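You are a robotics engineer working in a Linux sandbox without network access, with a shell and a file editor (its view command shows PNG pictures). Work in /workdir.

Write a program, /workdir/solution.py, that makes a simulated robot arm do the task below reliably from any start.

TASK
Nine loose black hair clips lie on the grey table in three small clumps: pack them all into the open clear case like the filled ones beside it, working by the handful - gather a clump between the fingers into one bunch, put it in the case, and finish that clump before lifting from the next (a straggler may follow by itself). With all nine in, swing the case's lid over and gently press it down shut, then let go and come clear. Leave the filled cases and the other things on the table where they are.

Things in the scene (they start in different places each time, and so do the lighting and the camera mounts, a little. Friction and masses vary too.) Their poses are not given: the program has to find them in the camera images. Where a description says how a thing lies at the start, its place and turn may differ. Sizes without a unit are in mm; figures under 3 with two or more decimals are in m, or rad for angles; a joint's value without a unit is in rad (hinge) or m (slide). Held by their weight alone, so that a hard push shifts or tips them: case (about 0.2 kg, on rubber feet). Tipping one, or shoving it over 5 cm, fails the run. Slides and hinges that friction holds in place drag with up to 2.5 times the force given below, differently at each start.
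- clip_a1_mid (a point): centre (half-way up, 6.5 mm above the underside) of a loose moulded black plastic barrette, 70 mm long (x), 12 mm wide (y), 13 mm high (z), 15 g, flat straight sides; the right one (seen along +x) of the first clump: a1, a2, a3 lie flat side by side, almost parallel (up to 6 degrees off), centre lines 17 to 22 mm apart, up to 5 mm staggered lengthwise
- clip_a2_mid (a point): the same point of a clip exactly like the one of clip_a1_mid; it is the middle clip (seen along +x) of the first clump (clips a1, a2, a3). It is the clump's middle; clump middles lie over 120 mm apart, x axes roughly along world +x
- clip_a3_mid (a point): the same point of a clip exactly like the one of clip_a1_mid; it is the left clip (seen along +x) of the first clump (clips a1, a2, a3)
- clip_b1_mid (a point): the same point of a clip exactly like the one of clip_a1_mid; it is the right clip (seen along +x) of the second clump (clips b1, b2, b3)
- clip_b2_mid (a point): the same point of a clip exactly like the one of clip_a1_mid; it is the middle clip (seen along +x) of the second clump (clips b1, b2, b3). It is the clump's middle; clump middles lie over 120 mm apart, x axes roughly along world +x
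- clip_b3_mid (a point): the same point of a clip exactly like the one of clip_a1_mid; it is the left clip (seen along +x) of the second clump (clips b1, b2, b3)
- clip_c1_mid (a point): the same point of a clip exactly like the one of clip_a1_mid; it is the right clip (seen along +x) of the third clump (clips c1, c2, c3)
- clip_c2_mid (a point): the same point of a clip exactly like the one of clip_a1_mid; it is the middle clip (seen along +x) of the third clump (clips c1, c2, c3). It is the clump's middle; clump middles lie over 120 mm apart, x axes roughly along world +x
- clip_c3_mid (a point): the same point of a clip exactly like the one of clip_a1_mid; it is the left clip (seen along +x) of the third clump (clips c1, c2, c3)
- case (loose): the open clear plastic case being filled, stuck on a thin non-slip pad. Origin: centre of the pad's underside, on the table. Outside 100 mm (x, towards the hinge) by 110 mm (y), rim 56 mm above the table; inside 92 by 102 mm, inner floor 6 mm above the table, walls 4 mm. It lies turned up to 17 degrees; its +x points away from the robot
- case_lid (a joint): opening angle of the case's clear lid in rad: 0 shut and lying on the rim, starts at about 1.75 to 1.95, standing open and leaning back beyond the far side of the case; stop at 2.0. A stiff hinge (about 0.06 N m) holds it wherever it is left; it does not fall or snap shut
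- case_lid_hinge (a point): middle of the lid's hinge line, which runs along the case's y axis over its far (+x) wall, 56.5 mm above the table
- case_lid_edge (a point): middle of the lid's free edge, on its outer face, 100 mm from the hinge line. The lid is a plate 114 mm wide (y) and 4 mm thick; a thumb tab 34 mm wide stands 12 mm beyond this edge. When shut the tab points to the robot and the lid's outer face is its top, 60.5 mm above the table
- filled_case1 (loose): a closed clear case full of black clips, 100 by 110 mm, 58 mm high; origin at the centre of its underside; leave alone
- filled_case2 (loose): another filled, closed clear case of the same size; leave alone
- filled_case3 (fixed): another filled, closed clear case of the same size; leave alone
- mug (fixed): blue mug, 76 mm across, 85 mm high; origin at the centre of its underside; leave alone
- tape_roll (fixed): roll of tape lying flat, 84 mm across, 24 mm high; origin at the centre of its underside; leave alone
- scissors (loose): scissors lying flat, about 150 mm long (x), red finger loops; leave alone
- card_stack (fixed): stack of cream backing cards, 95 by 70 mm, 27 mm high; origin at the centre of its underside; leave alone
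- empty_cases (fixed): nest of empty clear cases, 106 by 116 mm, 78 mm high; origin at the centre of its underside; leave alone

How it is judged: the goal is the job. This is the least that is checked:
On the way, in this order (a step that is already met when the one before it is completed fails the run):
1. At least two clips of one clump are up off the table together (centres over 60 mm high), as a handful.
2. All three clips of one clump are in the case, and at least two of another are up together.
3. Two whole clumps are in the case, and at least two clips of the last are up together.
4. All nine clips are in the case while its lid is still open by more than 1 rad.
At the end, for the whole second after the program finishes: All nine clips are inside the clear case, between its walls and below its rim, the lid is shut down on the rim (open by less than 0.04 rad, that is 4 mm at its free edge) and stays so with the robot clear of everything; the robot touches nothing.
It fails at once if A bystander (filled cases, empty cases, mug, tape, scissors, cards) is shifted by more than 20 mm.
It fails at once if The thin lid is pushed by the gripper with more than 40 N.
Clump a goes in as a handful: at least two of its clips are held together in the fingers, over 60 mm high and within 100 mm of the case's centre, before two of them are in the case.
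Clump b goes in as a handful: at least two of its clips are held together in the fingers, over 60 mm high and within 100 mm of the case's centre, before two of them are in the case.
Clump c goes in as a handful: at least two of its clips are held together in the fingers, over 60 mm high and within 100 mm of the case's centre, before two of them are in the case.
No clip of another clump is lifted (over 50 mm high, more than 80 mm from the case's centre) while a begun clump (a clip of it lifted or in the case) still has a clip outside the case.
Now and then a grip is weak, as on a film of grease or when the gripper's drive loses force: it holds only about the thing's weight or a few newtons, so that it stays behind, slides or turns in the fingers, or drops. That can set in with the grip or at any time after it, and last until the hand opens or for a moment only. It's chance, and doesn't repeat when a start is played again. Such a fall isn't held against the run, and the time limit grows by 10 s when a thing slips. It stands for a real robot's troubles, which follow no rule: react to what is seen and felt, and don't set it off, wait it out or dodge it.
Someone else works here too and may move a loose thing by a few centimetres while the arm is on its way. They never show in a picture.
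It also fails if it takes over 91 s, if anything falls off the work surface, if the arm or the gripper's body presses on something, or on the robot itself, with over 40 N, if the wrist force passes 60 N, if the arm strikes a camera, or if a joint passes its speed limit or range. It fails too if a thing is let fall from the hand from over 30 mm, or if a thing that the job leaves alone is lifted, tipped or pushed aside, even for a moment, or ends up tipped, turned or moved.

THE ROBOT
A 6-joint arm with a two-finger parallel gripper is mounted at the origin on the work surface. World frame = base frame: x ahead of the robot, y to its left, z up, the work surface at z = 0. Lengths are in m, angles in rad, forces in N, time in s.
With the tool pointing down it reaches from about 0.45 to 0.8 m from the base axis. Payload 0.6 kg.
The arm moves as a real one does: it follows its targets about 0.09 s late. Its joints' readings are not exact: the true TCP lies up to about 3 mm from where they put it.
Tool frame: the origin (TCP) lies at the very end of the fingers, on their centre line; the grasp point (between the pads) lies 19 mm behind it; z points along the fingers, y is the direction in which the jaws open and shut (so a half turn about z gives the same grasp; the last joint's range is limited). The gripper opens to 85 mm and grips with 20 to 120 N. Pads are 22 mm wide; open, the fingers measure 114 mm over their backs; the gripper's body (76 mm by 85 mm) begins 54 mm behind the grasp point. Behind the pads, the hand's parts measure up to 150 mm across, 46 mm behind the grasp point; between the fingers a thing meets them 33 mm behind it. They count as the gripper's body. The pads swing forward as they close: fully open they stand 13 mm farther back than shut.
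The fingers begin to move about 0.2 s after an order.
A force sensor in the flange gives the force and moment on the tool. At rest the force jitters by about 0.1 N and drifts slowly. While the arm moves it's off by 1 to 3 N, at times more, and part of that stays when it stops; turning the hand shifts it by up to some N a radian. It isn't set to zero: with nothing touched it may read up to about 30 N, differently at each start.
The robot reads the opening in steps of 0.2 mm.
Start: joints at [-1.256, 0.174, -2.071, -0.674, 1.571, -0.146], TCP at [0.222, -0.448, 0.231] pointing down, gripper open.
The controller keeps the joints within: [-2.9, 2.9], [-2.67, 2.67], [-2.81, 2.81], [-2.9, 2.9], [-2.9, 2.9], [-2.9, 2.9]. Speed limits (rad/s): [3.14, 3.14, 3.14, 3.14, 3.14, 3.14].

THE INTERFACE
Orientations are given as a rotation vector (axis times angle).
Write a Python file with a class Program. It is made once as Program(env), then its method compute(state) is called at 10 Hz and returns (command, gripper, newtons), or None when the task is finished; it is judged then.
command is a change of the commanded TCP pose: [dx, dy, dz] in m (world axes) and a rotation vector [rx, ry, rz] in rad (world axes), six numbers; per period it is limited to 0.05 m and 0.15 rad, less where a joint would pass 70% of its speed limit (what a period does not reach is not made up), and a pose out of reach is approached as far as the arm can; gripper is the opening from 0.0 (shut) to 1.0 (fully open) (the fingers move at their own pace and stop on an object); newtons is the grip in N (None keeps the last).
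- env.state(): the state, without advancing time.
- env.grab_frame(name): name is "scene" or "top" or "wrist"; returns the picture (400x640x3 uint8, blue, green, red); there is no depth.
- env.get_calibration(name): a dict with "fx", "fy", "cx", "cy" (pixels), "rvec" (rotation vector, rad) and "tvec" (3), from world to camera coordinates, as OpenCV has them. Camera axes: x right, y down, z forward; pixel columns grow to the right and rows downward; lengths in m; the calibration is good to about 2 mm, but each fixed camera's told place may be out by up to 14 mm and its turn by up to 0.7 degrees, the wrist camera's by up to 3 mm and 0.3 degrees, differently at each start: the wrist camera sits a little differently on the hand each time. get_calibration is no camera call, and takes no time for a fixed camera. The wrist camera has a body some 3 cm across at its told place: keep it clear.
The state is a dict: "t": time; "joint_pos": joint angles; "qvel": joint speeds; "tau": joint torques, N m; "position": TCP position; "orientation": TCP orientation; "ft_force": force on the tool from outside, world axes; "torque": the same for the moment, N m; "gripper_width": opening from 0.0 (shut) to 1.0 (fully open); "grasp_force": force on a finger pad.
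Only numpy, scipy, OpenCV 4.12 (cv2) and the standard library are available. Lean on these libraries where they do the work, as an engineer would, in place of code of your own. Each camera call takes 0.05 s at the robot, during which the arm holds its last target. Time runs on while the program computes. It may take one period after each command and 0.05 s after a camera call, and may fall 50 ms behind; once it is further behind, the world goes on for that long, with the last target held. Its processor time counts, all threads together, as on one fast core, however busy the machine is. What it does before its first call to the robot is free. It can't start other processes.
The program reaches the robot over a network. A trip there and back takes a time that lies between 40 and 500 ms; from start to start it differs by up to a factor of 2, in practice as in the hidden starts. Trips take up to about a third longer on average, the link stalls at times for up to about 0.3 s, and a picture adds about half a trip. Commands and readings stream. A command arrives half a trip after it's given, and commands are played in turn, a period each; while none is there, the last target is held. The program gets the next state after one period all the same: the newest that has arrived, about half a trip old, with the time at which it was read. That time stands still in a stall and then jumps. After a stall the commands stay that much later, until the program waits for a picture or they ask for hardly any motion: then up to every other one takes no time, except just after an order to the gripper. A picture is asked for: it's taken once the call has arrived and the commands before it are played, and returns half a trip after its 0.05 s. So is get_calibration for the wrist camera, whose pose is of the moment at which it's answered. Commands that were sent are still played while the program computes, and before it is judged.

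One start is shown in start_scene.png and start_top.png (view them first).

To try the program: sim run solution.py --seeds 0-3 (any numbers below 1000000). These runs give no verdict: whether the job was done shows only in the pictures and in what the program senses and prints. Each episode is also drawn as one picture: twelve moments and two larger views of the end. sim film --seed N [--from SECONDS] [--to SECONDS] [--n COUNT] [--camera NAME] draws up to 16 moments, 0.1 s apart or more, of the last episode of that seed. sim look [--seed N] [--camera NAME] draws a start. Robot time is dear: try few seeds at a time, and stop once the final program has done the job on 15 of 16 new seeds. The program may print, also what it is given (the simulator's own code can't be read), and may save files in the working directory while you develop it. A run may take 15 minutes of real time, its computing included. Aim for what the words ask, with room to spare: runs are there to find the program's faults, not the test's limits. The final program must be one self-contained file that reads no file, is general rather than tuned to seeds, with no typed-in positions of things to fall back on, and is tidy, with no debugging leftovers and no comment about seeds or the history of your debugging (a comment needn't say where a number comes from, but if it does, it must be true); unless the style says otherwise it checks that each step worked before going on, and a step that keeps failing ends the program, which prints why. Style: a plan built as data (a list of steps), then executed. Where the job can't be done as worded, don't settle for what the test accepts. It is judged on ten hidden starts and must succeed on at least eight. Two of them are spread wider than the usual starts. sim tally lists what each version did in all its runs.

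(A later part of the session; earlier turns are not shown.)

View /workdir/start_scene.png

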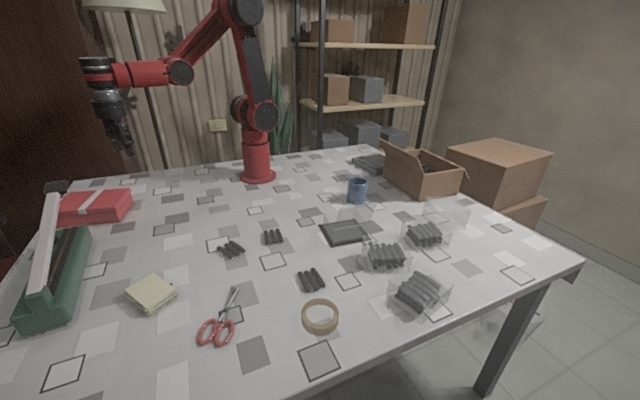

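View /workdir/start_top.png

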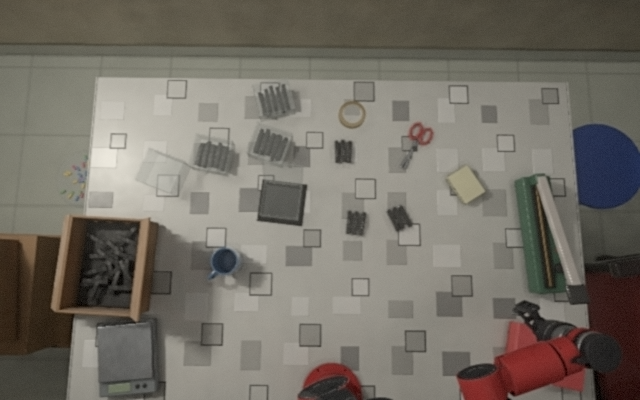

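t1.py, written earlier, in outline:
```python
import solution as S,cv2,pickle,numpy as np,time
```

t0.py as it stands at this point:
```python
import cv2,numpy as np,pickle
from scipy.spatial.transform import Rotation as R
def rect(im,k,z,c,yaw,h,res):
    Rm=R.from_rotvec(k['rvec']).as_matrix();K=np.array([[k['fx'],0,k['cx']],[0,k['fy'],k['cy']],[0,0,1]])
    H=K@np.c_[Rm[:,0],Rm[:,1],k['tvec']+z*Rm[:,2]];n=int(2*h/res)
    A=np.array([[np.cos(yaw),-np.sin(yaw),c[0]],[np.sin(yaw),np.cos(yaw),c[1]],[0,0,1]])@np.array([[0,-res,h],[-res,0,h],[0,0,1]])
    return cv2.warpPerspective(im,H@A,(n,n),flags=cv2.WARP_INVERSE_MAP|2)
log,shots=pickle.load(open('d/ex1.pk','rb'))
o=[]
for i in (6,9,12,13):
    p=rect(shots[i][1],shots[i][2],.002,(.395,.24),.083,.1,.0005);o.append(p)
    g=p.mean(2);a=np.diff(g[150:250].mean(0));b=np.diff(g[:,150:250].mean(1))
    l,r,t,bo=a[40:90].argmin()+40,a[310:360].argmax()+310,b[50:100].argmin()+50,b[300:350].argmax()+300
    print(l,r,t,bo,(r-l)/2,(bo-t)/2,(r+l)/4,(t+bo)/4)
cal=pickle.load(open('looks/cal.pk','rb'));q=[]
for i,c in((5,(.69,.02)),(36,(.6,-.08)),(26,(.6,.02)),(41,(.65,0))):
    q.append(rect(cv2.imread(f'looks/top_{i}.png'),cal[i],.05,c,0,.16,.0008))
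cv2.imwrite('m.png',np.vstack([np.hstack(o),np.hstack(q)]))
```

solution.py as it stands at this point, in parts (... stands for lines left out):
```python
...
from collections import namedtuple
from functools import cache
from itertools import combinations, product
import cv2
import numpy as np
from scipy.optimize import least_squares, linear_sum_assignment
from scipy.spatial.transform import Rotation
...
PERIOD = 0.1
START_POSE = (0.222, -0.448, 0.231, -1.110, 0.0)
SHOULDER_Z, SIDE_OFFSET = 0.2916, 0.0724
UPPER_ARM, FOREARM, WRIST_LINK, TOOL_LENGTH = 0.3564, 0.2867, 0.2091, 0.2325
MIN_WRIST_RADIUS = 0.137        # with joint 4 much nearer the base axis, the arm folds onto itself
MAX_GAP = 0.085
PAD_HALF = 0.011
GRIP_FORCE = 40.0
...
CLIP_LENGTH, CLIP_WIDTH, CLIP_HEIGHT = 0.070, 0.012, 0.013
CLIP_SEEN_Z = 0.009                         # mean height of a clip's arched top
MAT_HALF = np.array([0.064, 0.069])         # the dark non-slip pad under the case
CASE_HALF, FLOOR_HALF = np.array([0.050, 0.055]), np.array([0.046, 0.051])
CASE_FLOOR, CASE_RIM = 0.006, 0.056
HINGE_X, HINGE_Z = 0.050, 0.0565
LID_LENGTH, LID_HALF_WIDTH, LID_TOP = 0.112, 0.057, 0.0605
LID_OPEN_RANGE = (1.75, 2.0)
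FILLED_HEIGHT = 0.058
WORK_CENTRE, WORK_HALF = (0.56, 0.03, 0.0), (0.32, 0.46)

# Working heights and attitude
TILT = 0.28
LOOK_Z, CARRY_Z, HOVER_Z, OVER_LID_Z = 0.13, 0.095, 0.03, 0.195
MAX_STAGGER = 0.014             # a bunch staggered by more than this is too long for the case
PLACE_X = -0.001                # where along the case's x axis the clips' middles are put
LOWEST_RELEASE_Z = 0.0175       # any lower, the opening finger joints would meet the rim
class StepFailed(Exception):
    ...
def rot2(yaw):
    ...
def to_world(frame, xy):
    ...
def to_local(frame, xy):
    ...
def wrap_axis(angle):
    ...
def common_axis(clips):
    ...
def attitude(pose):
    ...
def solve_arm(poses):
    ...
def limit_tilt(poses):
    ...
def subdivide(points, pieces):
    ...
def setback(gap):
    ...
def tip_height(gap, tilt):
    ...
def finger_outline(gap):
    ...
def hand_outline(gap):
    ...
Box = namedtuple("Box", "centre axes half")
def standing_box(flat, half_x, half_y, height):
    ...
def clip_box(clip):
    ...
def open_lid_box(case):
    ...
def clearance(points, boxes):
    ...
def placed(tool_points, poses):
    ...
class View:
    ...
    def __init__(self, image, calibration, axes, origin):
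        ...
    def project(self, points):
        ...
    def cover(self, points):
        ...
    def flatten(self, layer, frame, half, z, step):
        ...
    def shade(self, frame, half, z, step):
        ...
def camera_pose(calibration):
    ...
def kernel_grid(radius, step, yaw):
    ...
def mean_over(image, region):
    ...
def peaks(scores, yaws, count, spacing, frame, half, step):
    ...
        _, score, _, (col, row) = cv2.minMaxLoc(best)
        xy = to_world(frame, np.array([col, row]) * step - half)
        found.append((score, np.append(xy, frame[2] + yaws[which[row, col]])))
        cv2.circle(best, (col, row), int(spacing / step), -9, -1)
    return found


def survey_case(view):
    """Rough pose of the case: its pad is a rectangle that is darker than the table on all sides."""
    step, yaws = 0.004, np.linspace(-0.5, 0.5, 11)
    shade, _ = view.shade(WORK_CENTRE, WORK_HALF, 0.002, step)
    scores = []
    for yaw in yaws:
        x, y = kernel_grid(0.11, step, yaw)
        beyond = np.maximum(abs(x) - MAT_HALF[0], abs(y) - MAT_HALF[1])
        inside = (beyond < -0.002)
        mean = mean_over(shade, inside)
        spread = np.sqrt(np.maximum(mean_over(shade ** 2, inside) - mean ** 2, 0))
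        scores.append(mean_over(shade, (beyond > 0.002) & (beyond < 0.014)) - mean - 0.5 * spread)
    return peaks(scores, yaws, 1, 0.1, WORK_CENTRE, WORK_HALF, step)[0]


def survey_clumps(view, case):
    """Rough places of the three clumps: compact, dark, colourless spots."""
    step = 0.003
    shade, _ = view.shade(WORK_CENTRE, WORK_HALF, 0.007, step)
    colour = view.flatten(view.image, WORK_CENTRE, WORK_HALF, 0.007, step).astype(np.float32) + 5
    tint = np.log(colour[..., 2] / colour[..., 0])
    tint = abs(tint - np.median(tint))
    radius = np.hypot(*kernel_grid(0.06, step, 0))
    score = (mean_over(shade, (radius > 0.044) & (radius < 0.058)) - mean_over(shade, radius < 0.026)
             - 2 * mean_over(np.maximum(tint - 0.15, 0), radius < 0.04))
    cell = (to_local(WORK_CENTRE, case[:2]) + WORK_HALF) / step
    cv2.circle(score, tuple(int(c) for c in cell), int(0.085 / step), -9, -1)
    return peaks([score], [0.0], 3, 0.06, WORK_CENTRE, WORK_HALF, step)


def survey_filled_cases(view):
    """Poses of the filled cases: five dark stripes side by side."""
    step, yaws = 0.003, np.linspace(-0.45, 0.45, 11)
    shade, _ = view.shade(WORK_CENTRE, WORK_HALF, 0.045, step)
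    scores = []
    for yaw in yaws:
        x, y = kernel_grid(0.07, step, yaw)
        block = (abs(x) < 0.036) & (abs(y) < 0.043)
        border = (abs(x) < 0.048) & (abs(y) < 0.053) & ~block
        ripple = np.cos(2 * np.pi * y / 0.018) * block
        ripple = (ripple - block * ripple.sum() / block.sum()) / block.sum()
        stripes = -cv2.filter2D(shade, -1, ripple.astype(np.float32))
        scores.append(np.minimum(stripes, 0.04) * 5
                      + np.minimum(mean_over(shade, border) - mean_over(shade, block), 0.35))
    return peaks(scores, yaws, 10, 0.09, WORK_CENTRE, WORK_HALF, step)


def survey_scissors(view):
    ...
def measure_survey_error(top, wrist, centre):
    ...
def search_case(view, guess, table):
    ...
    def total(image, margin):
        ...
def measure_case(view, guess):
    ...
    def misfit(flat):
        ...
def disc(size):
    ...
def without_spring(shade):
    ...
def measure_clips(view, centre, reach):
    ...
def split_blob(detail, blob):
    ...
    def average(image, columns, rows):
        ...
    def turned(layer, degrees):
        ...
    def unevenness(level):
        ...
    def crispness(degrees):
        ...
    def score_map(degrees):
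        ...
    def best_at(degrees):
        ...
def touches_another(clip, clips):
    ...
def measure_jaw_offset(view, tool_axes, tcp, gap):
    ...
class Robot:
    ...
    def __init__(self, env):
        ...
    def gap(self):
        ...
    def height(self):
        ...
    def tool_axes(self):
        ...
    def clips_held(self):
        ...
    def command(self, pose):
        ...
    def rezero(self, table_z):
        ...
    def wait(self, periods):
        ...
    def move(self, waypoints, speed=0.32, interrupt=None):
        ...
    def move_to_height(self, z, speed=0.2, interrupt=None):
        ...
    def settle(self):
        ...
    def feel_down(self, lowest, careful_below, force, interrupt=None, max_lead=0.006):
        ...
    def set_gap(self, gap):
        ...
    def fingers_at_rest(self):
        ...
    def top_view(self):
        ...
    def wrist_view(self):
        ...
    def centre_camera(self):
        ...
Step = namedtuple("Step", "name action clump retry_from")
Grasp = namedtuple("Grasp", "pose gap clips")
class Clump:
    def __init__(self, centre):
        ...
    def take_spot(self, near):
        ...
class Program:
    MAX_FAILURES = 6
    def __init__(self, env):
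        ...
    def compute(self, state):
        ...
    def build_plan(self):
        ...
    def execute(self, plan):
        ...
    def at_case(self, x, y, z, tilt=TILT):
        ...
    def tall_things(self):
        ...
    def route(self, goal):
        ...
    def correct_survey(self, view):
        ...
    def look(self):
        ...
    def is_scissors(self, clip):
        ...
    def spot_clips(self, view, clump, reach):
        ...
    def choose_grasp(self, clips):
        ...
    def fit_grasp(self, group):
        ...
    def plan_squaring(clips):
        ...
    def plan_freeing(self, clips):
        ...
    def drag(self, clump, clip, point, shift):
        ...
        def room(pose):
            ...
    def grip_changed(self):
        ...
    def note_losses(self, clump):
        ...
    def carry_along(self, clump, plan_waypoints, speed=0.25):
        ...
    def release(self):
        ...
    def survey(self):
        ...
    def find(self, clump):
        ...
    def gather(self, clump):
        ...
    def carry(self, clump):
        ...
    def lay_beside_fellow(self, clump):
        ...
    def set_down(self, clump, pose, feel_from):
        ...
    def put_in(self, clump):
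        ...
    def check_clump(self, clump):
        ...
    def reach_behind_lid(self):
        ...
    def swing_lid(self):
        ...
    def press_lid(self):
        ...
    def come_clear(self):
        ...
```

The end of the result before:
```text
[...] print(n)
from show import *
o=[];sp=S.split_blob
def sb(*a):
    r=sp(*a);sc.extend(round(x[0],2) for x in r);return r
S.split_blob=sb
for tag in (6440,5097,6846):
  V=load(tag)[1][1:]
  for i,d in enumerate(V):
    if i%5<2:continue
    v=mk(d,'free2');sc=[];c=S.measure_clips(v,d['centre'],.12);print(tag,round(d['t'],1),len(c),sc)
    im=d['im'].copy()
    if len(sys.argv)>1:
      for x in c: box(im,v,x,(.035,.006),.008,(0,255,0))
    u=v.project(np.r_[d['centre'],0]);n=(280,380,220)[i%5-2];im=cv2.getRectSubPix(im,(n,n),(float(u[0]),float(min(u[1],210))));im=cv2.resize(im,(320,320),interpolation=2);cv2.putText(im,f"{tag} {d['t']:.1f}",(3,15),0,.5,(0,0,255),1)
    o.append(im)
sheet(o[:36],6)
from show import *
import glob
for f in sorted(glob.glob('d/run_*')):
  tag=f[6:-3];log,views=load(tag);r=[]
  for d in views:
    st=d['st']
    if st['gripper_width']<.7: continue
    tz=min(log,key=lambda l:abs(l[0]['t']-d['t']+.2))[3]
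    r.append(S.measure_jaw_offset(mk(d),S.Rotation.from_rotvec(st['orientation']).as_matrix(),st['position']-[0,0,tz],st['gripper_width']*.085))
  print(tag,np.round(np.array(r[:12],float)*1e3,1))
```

```bash
cd /workdir && cat collect.py collect2.py show.py; ls looks | head -5; ls looks | wc -l; sim --help; sim tally | tail -30
```

```text

_Q=Program
class Program(_Q):
    def spot_clips(s,view,clump,reach):
        corners = np.array(list(product((-1, 1), repeat=2)))
        for flat, half, top in [(s.case, MAT_HALF, 0.002), *[(f, CASE_HALF * 0.8, 0.05) for f in s.filled]]:
            view.cover(np.array([(*xy, z) for xy in to_world(flat, corners * half) for z in (0, top)]))
        s.views[-1].update(centre=np.mean(clump.spots,0),reach=reach,free2=np.packbits(view.free))
    def execute(s,plan):
        yield from s.survey(); s.robot.gap_order=.07
        for c in s.clumps[::-1]:
            yield from s.robot.move([(*(c.spots[0]-(.02,0)),LOOK_Z,0,TILT)],.4);v,_=yield from s.look();s.spot_clips(v,c,.09)
            yield from s.robot.move([(*(c.spots[0]),.05,0,TILT)]);v,_=yield from s.look();s.spot_clips(v,c,.08)
        yield from s.robot.wait(1)

_Q=Program
class Program(_Q):
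    def execute(s,plan):
        yield from s.survey(); r=s.robot
        for i,c in enumerate(s.clumps):
            yield from s.find(c); yield from s.gather(c); yield from r.move_to_height(CARRY_Z)
            p=r.pose.copy(); d=rot2(p[3])@(0,1.)
            yield from r.move([p-(*(d*.06),0,0,0)])
            n=0
            for cmd in r.move([p+(*(d*.10),0,0,0)],.25):
                n+=1
                if n==1+i%2: r.gap_order=.038
                yield cmd
            s.held=0;r.gap_order=.07;c.spots=[p[:2]+d*.02]*3
            for z,dx in ((LOOK_Z,.02),(.05,.01),(.21,.02)):
                yield from r.move([(*(c.spots[0]-(dx,0)),z,0,TILT)]);v,_=yield from s.look();sp=list(c.spots);s.spot_clips(v,c,.09);c.spots=sp
        yield from r.wait(1)
import pickle,sys,cv2,numpy as np,solution as S
def load(tag):
    f=open(f'd/run_{tag}.pk','rb');log=[];views=[]
    while 1:
        try:a,b=pickle.load(f)
        except Exception:break
        log.append(a);views+=b
    return log,views
def mk(d,key='free'):
    v=S.View.__new__(S.View);v.image=d['im'];v.grey=cv2.cvtColor(v.image,6).astype(np.float32);v.matrix=d['M'];v.free=np.unpackbits(d[key]).reshape(400,640);return v
def box(o,v,f,h,z,c):
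    p=S.to_world(f,np.array([(-1,-1),(1,-1),(1,1),(-1,1)])*h);cv2.polylines(o,[np.round(v.project(np.c_[p,[z]*4])*16).astype(np.int32)],True,c,1,cv2.LINE_AA,4)
def draw(d):
    v=mk(d,'free2' if 'free2' in d else 'free');o=d['im'].copy()
    cv2.drawContours(o,cv2.findContours(1-v.free,cv2.RETR_LIST,2)[0],-1,(255,0,0),1)
    for c in d.get('clips',[]): box(o,v,c,(.035,.006),.0065,(0,255,0) if any(np.allclose(c,m) for m in d['mine']) else (0,0,255))
    if d['case'] is not None:
        c=S.measure_case(mk(d),d['case'])
        if c is not None: box(o,v,c,S.MAT_HALF,.002,(0,255,255))
    cv2.putText(o,f"{d['t']:.1f} {d['label']}",(5,20),0,.6,(0,0,255),2);return o
def sheet(ims,n=3):
    ims=ims+[ims[0]*0]*(-len(ims)%n);cv2.imwrite('m.png',np.vstack([np.hstack(ims[i:i+n]) for i in range(0,len(ims),n)]))
if __name__=='__main__':
    log,views=load(sys.argv[1]);a,b=(float(x) for x in (sys.argv[2:4] or (0,999)))
    sheet([draw(d) for d in views if a<=d['t']<=b][:15])
cal.pk
top_1.png
top_10.png
top_11.png
top_12.png
49
usage: sim [-h] {run,look,film,tally} ...

positional arguments:
  {run,look,film,tally}

options:
  -h, --help            show this help message and exit
versions 1-14: 30 runs
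version 15, dev.py: 2 runs, on seeds 11,14; peak wrist force 17 N, highest fall 59 mm, largest shift of a thing to be left alone 0 mm
version 16, dev.py: 1 runs, on seeds 13; peak wrist force 16 N, highest fall 6 mm, largest shift of a thing to be left alone 0 mm
version 17, dev.py: 3 runs, on seeds 7,15,44; peak wrist force 18 N, highest fall 70 mm, largest shift of a thing to be left alone 0 mm
version 18, dev.py: 2 runs, on seeds 10,16; peak wrist force 16 N, highest fall 61 mm, largest shift of a thing to be left alone 0 mm
version 19, dev.py: 1 runs, on seeds 13; peak wrist force 16 N, highest fall 62 mm, largest shift of a thing to be left alone 0 mm
version 20, dev.py: 1 runs, on seeds 11; peak wrist force 12 N, highest fall 54 mm, largest shift of a thing to be left alone 0 mm
version 21, dev.py: 1 runs, on seeds 44; peak wrist force 16 N, highest fall 4 mm, largest shift of a thing to be left alone 0 mm
version 22, dev.py: 1 runs, on seeds 17; peak wrist force 8 N, highest fall 0 mm, largest shift of a thing to be left alone 0 mm
version 23, dev.py: 1 runs, on seeds 11; peak wrist force 17 N, highest fall 8 mm, largest shift of a thing to be left alone 0 mm
version 24, dev.py: 1 runs, on seeds 18; peak wrist force 14 N, highest fall 5 mm, largest shift of a thing to be left alone 0 mm
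version 25, dev.py: 1 runs, on seeds 11; peak wrist force 13 N, highest fall 4 mm, largest shift of a thing to be left alone 0 mm
version 26, solution.py as it stands: 8 runs, on seeds 1001-1008; peak wrist force 60 N, highest fall 6 mm, largest shift of a thing to be left alone 0 mm
```

```bash
cd /workdir && time sim look --seed 1001 --camera top; python3 -c "
import pickle,numpy as np
c=pickle.load(open('looks/cal.pk','rb'))
import solution as S
o=np.array([np.r_[S.camera_pose(c[i])[1],np.ravel(c[i]['rvec']),c[i]['fx']] for i in c]);print(o.mean(0),o.std(0))"; ls pics | tail -3; nproc
```

```text
picture: /workdir/pics/look_57.png
[ 3.82913795e-01  6.29243234e-02  1.25512432e+00  2.15821804e+00
 -2.15101774e+00  1.21077365e-01  4.13031319e+02] [1.30173074e-02 1.11895550e-02 1.12719868e-02 2.63804810e-02
 1.99629091e-02 2.12565024e-02 1.70530257e-13]
look_8.png
part_0_6.png
part_1_1.png
4

real	0m1.439s
user	0m0.023s
sys	0m0.008s
```

```bash
cd /workdir && cp pics/look_57.png looks/top_1001.png; for s in $(seq 100 299); do p=$(sim look --seed $s --camera top | sed 's/picture: //'); mv $p looks/top_$s.png || break; done; ls looks | wc -l; python3 -c "
import cv2;print(cv2.imread('looks/top_100.png').shape,cv2.imread('looks/top_1.png').shape)"
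```

```text
250
(400, 640, 3) (400, 640, 3)
```

```bash
cd /workdir && cat > t8.py <<'E'
import solution as S,cv2,pickle,numpy as np,sys,glob
from multiprocessing import Pool
from t1 import box
np.set_printoptions(precision=2,suppress=True,linewidth=200)
cal=pickle.load(open('looks/cal.pk','rb'))
ax=S.Rotation.from_matrix([S.camera_pose(c)[0] for c in cal.values()]).mean().as_matrix();org=np.mean([S.camera_pose(c)[1] for c in cal.values()],0)
def view(i):
    im=cv2.imread(f'looks/top_{i}.png')
    return S.View(im,cal[i],*S.camera_pose(cal[i])) if i in cal else S.View(im,cal[1],ax,org)
seeds=sorted(int(f[10:-4]) for f in glob.glob('looks/top_*'))
pk=S.peaks
def run(i):
    v=view(i);s,c=S.survey_case(v)
    S.peaks=lambda a,b,n,*r:pk(a,b,6,*r)
    cl=S.survey_clumps(v,c);S.peaks=pk
    return i,s,c,cl
if __name__=='__main__':
    R=Pool(4).map(run,seeds);pickle.dump(R,open('d/sv.pk','wb'))
    R.sort(key=lambda r:r[3][2][0]-r[3][3][0]);out=[]
    for i,s,c,cl in R[:16]:
        print(i,round(s,2),np.array([a for a,_ in cl]))
        v=view(i);o=v.image.copy();box(o,v,c,S.MAT_HALF,0,(0,255,0))
        for k,(_,q) in enumerate(cl[:4]): box(o,v,q,.035,0,(0,0,255) if k<3 else (0,255,255))
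        o=cv2.resize(o[70:310,150:470],None,fx=1.4,fy=1.4);cv2.putText(o,str(i),(3,20),0,.7,(0,0,255),2);out.append(o)
    cv2.imwrite('m.png',np.vstack([np.hstack(out[4*r:4*r+4]) for r in range(4)]))
    print('case',np.sort([r[1] for r in R])[:10]); print('third',np.sort([r[3][2][0] for r in R])[:10])
E
python3 t8.py
```

View /workdir/m.png

```text
1001 0.38 [0.66 0.65 0.59 0.59 0.24 0.24]
160 0.41 [0.74 0.73 0.72 0.71 0.31 0.29]
173 0.44 [0.69 0.65 0.57 0.56 0.25 0.24]
135 0.48 [0.95 0.79 0.6  0.59 0.28 0.28]
171 0.4 [0.68 0.62 0.6  0.59 0.27 0.25]
6 0.44 [0.74 0.69 0.63 0.61 0.34 0.31]
25 0.39 [0.68 0.67 0.63 0.61 0.27 0.26]
221 0.41 [0.61 0.59 0.52 0.5  0.29 0.27]
261 0.41 [0.66 0.66 0.63 0.6  0.26 0.25]
293 0.53 [0.99 0.89 0.89 0.86 0.38 0.36]
228 0.48 [0.8  0.74 0.63 0.59 0.36 0.31]
100 0.34 [0.68 0.62 0.6  0.56 0.3  0.27]
143 0.44 [0.82 0.75 0.72 0.68 0.42 0.32]
177 0.35 [1.12 0.79 0.5  0.45 0.27 0.26]
186 0.42 [0.79 0.71 0.67 0.61 0.28 0.27]
231 0.41 [0.73 0.69 0.51 0.45 0.34 0.29]
case [0.2  0.2  0.21 0.22 0.22 0.26 0.31 0.32 0.32 0.32]
third [0.41 0.43 0.49 0.5  0.5  0.5  0.51 0.51 0.52 0.52]
```

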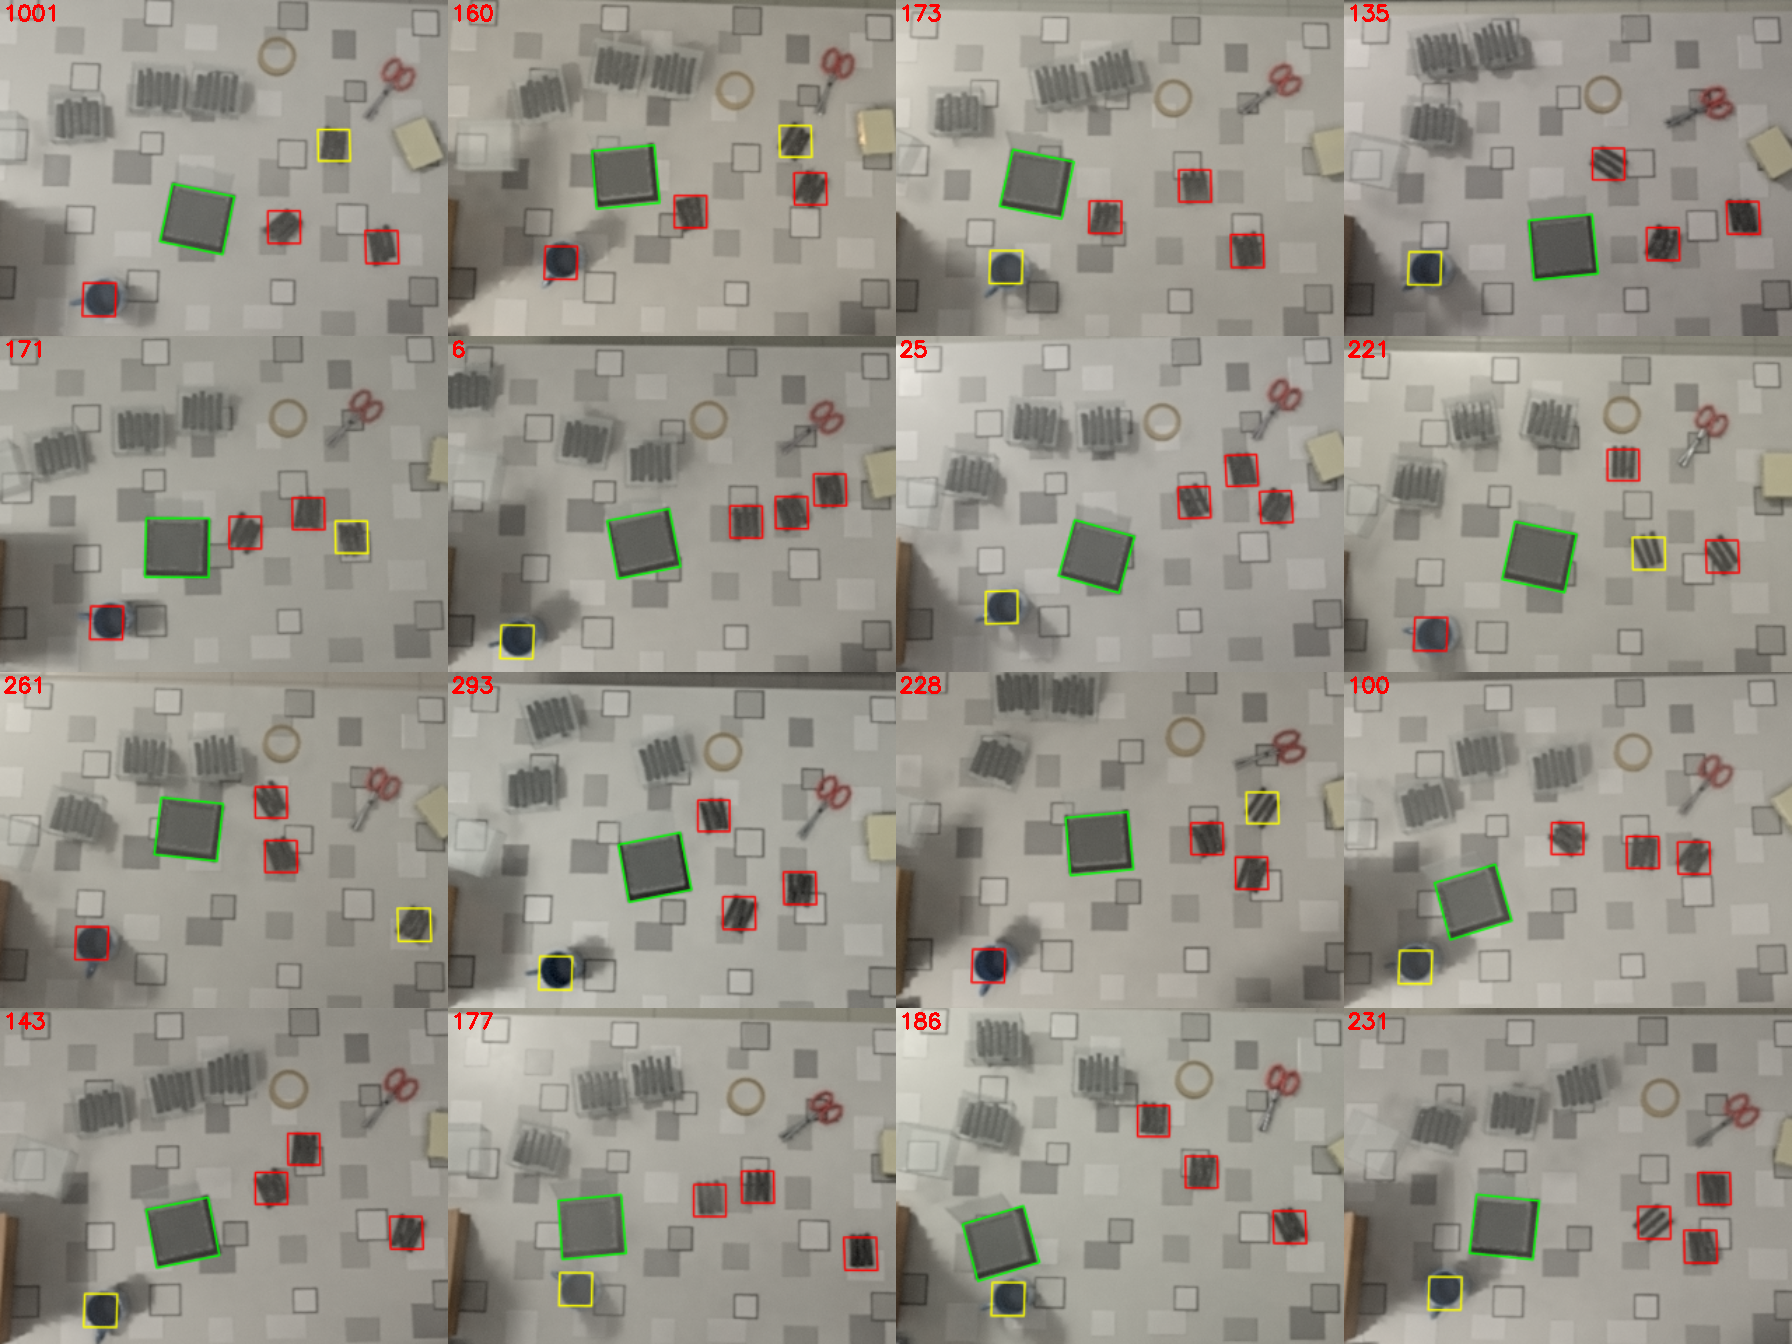

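```bash
cd /workdir && cp solution.py d/v26.py && python3 - <<'E'
s=open('solution.py').read()
old=s[s.index("def survey_clumps("):s.index("def survey_filled_cases(")]
new='''def blueness(colour):
    """How much bluer than the table each cell of a colour picture is."""
    colour = colour.astype(np.float32) + 5
    tint = np.log(colour[..., 0] / colour[..., 2])
    return tint - np.median(tint)


def survey_mug(view):
    """Place of the blue mug, or None."""
    step = 0.004
    blue = blueness(view.flatten(view.image, WORK_CENTRE, WORK_HALF, MUG_HEIGHT / 2, step))
    score = mean_over(np.clip(blue, 0, 0.2), np.hypot(*kernel_grid(0.05, step, 0)) < MUG_RADIUS + 0.006)
    strength, mug = peaks([score], [0.0], 1, 0.1, WORK_CENTRE, WORK_HALF, step)[0]
    return mug if strength > 0.07 else None


def survey_clumps(view, others):
    """Rough places of the three clumps: compact, dark, colourless spots, away from some other things."""
    step = 0.003
    shade, _ = view.shade(WORK_CENTRE, WORK_HALF, 0.007, step)
    tint = abs(blueness(view.flatten(view.image, WORK_CENTRE, WORK_HALF, 0.007, step)))
    radius = np.hypot(*kernel_grid(0.06, step, 0))
    score = (mean_over(shade, (radius > 0.044) & (radius < 0.058)) - mean_over(shade, radius < 0.026)
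             - 2 * mean_over(np.maximum(tint - 0.15, 0), radius < 0.04))
    for flat in others:
        cell = (to_local(WORK_CENTRE, flat[:2]) + WORK_HALF) / step
        cv2.circle(score, tuple(int(c) for c in cell), int(0.075 / step), -9, -1)
    return peaks([score], [0.0], 3, 0.06, WORK_CENTRE, WORK_HALF, step)


'''
s=s.replace(old,new).replace("FILLED_HEIGHT = 0.058\n","FILLED_HEIGHT = 0.058\nMUG_RADIUS, MUG_HEIGHT = 0.038, 0.085\n")
open('solution.py','w').write(s)
E
cat > t9.py <<'E'
from t8 import *
def run(i):
    v=view(i);L=[]
    def p(a,b,n,*r): x=pk(a,b,n+1,*r);L.append([q[0] for q in x]);return x if n==3 else x[:n]
    S.peaks=p
    m=S.survey_mug(v);s,c=S.survey_case(v)
    cl=S.survey_clumps(v,[c]+([m] if m is not None else []));f=S.survey_filled_cases(v);sc=S.survey_scissors(v);S.peaks=pk
    f=[(a,b) for a,b in f if min(np.linalg.norm(b[:2]-x[:2]) for x in [c]+[m]*(m is not None)+[q[1] for q in cl[:3]])>.07]
    return dict(i=i,m=m,c=c,cl=cl,f=f,sc=sc,ms=L[0],cs=L[1],ks=L[2])
def draw(R):
    out=[]
    for r in R[:16]:
        print(r['i'],*(np.array(r[k]) for k in ('ms','cs','ks')),np.array([a for a,_ in r['f'][:4]]))
        v=view(r['i']);o=v.image.copy();box(o,v,r['c'],S.MAT_HALF,0,(0,255,0))
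        for k,(_,q) in enumerate(r['cl']): box(o,v,q,.035,0,(0,0,255) if k<3 else (0,255,255))
        for a,q in r['f'][:4]:
            if a>.29: box(o,v,q,S.CASE_HALF,.05,(255,0,0))
        if r['m'] is not None: box(o,v,r['m'],.038,.085,(255,0,255))
        o=cv2.resize(o[60:320,130:490],None,fx=1.25,fy=1.25);cv2.putText(o,str(r['i']),(3,20),0,.7,(0,0,255),2);out.append(o)
    out+=[o*0]*(-len(out)%4)
    cv2.imwrite('m.png',np.vstack([np.hstack(out[r:r+4]) for r in range(0,len(out),4)]))
if __name__=='__main__':
    R=Pool(4).map(run,seeds);pickle.dump(R,open('d/sv.pk','wb'))
    print('mug',np.sort([r['ms'][0] for r in R])[:10],np.sort([r['ms'][1] for r in R])[-5:])
    print('case margin',np.sort([r['cs'][0]-r['cs'][1] for r in R])[:12])
    print('clump margin',np.sort([r['ks'][2]-r['ks'][3] for r in R])[:12])
    draw(sorted(R,key=lambda r:r['cs'][0]-r['cs'][1])[:8]+sorted(R,key=lambda r:r['ks'][2]-r['ks'][3])[:6]+sorted(R,key=lambda r:r['ms'][0])[:2])
E
python3 t9.py
```

View /workdir/m.png

```text
mug [0.07 0.08 0.09 0.1  0.12 0.12 0.13 0.13 0.14 0.16] [0.03 0.03 0.03 0.03 0.03]
case margin [0.   0.01 0.01 0.04 0.05 0.05 0.08 0.09 0.09 0.11 0.11 0.12]
clump margin [0.07 0.15 0.16 0.17 0.17 0.19 0.2  0.21 0.22 0.23 0.23 0.23]
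203 [0.19 0.03] [0.21 0.21] [0.91 0.87 0.83 0.54] [0.5  0.45 0.41 0.3 ]
112 [0.19 0.03] [0.22 0.22] [1.02 0.98 0.89 0.37] [0.47 0.39 0.38 0.31]
214 [0.18 0.02] [0.2  0.19] [0.74 0.68 0.65 0.34] [0.44 0.32 0.3  0.29]
190 [0.2  0.02] [0.22 0.18] [0.99 0.92 0.49 0.32] [0.4  0.33 0.33 0.27]
275 [0.18 0.02] [0.2  0.15] [0.68 0.66 0.51 0.27] [0.38 0.29 0.27 0.26]
181 [0.19 0.03] [0.26 0.21] [0.92 0.9  0.88 0.33] [0.39 0.39 0.35 0.35]
299 [0.18 0.03] [0.36 0.28] [0.98 0.98 0.93 0.31] [0.46 0.44 0.42 0.29]
141 [0.2  0.03] [0.32 0.23] [0.97 0.94 0.91 0.41] [0.47 0.44 0.42 0.35]
217 [0.19 0.03] [0.51 0.22] [0.85 0.79 0.43 0.36] [0.52 0.4  0.4  0.25]
116 [0.18 0.02] [0.42 0.2 ] [0.69 0.61 0.4  0.25] [0.39 0.35 0.31 0.22]
296 [0.18 0.02] [0.4  0.16] [0.65 0.63 0.41 0.25] [0.26 0.25 0.24 0.23]
231 [0.18 0.02] [0.41 0.19] [0.73 0.69 0.51 0.34] [0.39 0.34 0.34 0.24]
190 [0.2  0.02] [0.22 0.18] [0.99 0.92 0.49 0.32] [0.4  0.33 0.33 0.27]
134 [0.19 0.03] [0.41 0.19] [0.82 0.66 0.5  0.31] [0.45 0.4  0.33 0.3 ]
136 [0.07 0.02] [0.38 0.18] [0.79 0.77 0.61 0.35] [0.41 0.38 0.32 0.29]
177 [0.08 0.02] [0.35 0.15] [1.12 0.79 0.5  0.27] [0.43 0.35 0.3  0.26]
```

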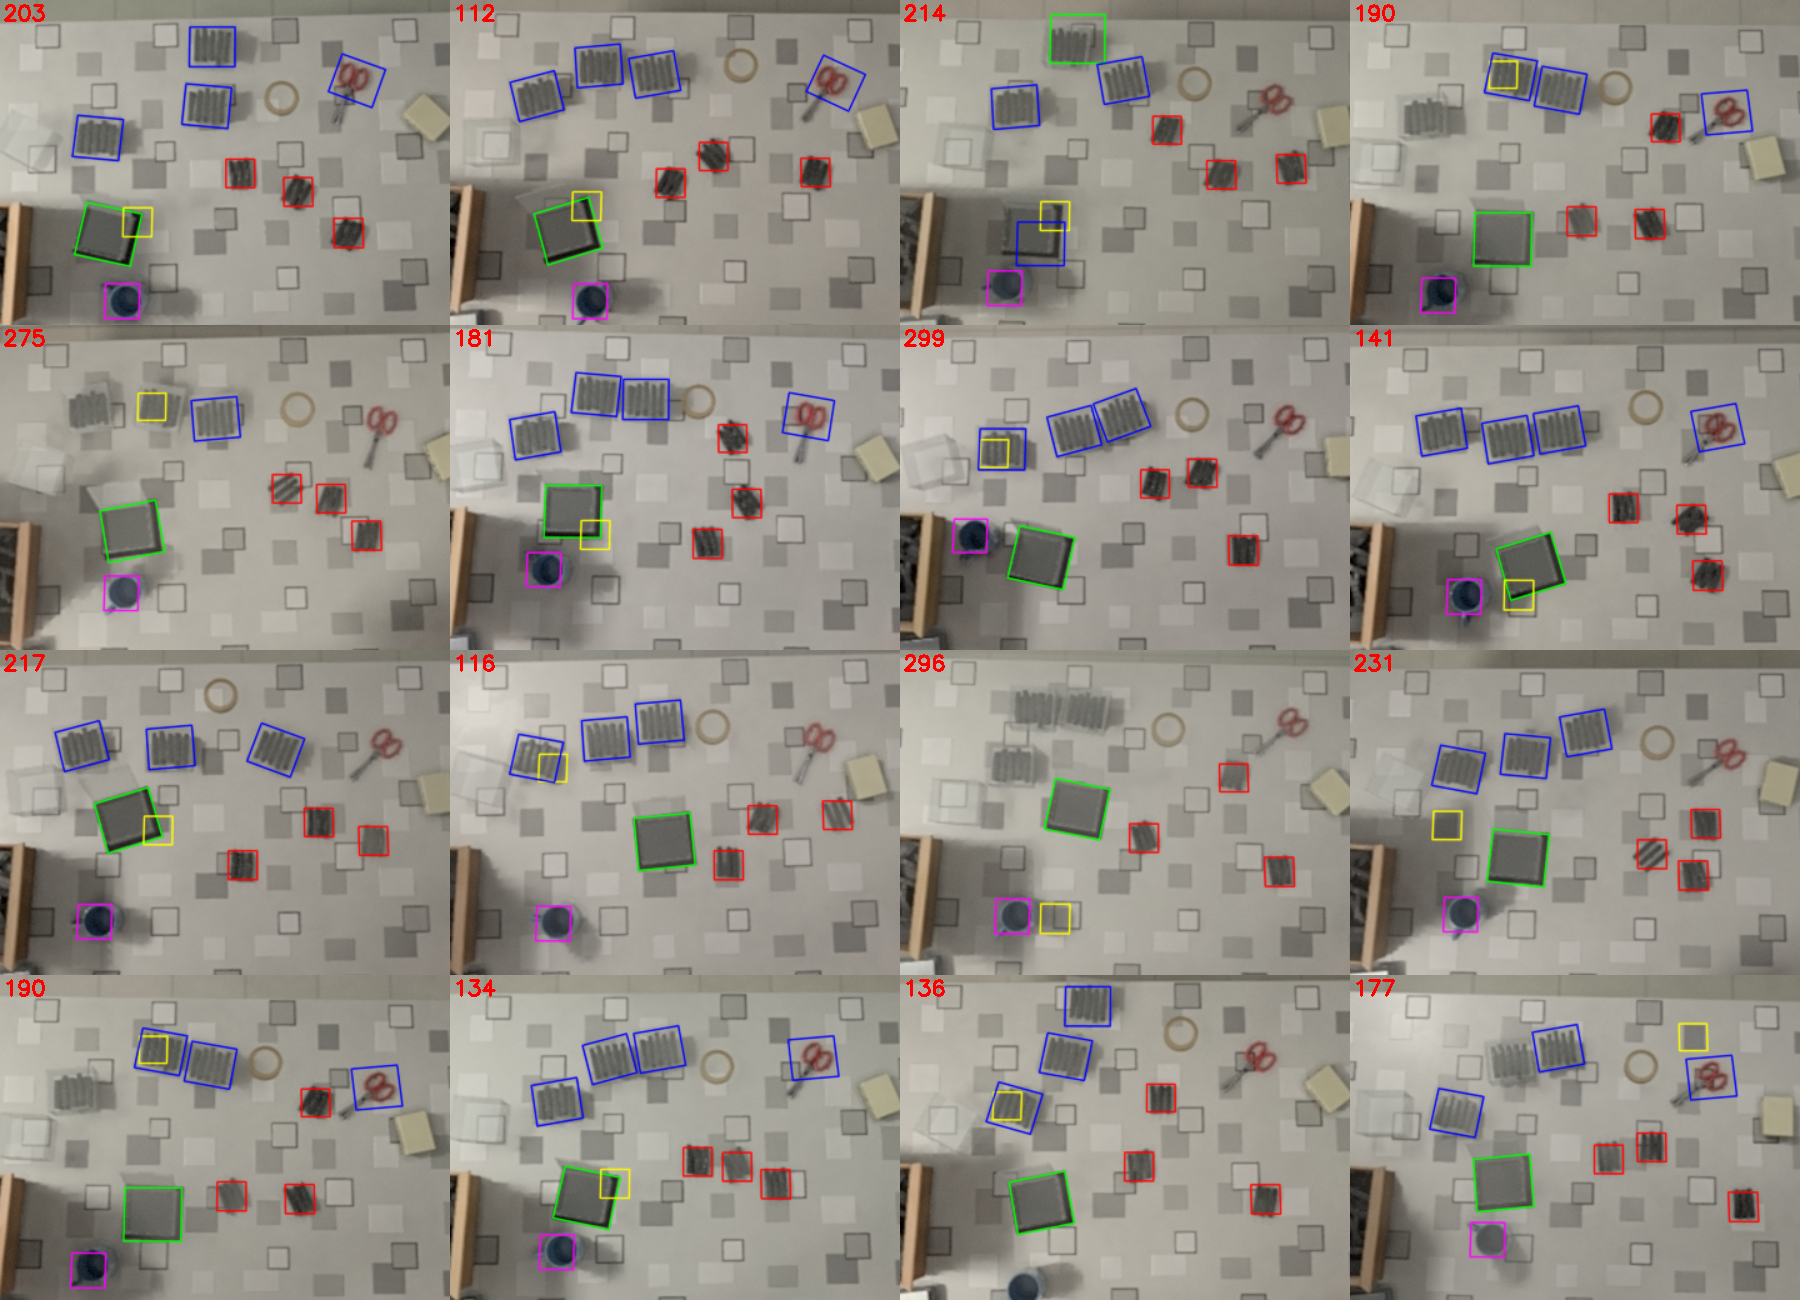

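```bash
cd /workdir && python3 - <<'E'
s=open('solution.py').read()
old=s[s.index("def survey_case("):s.index("def blueness(")]
new='''def survey_case(view):
    """Rough pose of the case: its pad is a plain dark rectangle with a step up to the table on all sides."""
    step, yaws = 0.004, np.linspace(-0.5, 0.5, 11)
    shade, _ = view.shade(WORK_CENTRE, WORK_HALF, 0.002, step)
    texture = abs(shade - cv2.blur(shade, (5, 5)))
    scores = []
    for yaw in yaws:
        x, y = kernel_grid(0.11, step, yaw)
        beyond = np.maximum(abs(x) - MAT_HALF[0], abs(y) - MAT_HALF[1])
        band = (abs(beyond) > 0.001) & (abs(beyond) < 0.011)
        side = np.round(np.arctan2(y / MAT_HALF[1], x / MAT_HALF[0]) / (np.pi / 2)) % 4
        edges = [mean_over(shade, band & (side == i) & (beyond > 0))
                 - mean_over(shade, band & (side == i) & (beyond < 0)) for i in range(4)]
        scores.append(np.minimum(edges, 0.5).mean(0) - 2 * mean_over(texture, beyond < -0.03))
    return peaks(scores, yaws, 1, 0.1, WORK_CENTRE, WORK_HALF, step)[0]


'''
s=s.replace(old,new).replace("strength > 0.07 else","strength > 0.05 else").replace("int(0.075 / step), -9","int(0.09 / step), -9")
open('solution.py','w').write(s)
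t=open('t9.py').read()
t=t.replace("[m]*(m is not None)+","[m]*(m is not None)+[sc]*(sc is not None)+").replace("f'][:4]:","f'][:3]:").replace("a>.29","a>.2")
t=t.replace("    draw(sorted","    print('fill',np.sort([r['f'][2][0]-r['f'][3][0] for r in R])[:22],np.sort([r['f'][2][0] for r in R])[:10],sum(r['sc'] is None for r in R),np.sort([r['cs'][0] for r in R])[:10])\n    draw(sorted").replace("[:8]+sorted(R,key=lambda r:r['ks'][2]-r['ks'][3])[:6]+sorted(R,key=lambda r:r['ms'][0])[:2]","[:6]+sorted(R,key=lambda r:r['f'][2][0]-r['f'][3][0])[:10]")
open('t9.py','w').write(t)
E
cp d/sv.pk d/sv0.pk; python3 t9.py; python3 - <<'E'
import pickle,numpy as np,time
from t8 import *
A,B=(pickle.load(open(f'd/sv{k}.pk','rb')) for k in ('0',''))
d=np.array([a['c']-b['c'] for a,b in zip(A,B)]);print(np.percentile(abs(d),[50,90,99,100],axis=0)*1000)
v=view(1);t=time.process_time();S.survey_case(v);print(time.process_time()-t)
print(np.sort([np.linalg.norm(r['m'][:2]-r['c'][:2]) for r in B])[:15],np.sort([min(np.linalg.norm(q[1][:2]-r['c'][:2]) for q in r['cl'][:3]) for r in B])[:10],np.sort([min(np.linalg.norm(q[1][:2]-r['m'][:2]) for q in r['cl'][:3]) for r in B])[:10])
E
```

View /workdir/m.png

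```text
mug [0.07 0.08 0.09 0.1  0.12 0.12 0.13 0.13 0.14 0.16] [0.03 0.03 0.03 0.03 0.03]
case margin [0.12 0.17 0.18 0.18 0.2  0.21 0.21 0.21 0.21 0.21 0.22 0.22]
clump margin [0.1  0.15 0.16 0.17 0.17 0.21 0.21 0.21 0.23 0.23 0.23 0.25]
[[  0.   0.   0.]
 [  4.   4. 100.]
 [  4.   4. 100.]
 [480. 100. 100.]]
0.18726781700000006
[0.12 0.12 0.13 0.13 0.13 0.13 0.13 0.14 0.14 0.14 0.14 0.14 0.14 0.14 0.14] [0.12 0.12 0.12 0.12 0.13 0.13 0.13 0.13 0.13 0.13] [0.23 0.23 0.24 0.25 0.25 0.25 0.25 0.26 0.26 0.27]
Traceback (most recent call last):
  File "/workdir/t9.py", line 27, in <module>
    print('fill',np.sort([r['f'][2][0]-r['f'][3][0] for r in R])[:22],np.sort([r['f'][2][0] for r in R])[:10],sum(r['sc'] is None for r in R),np.sort([r['cs'][0] for r in R])[:10])
                                       ~~~~~~^^^
IndexError: list index out of range
```

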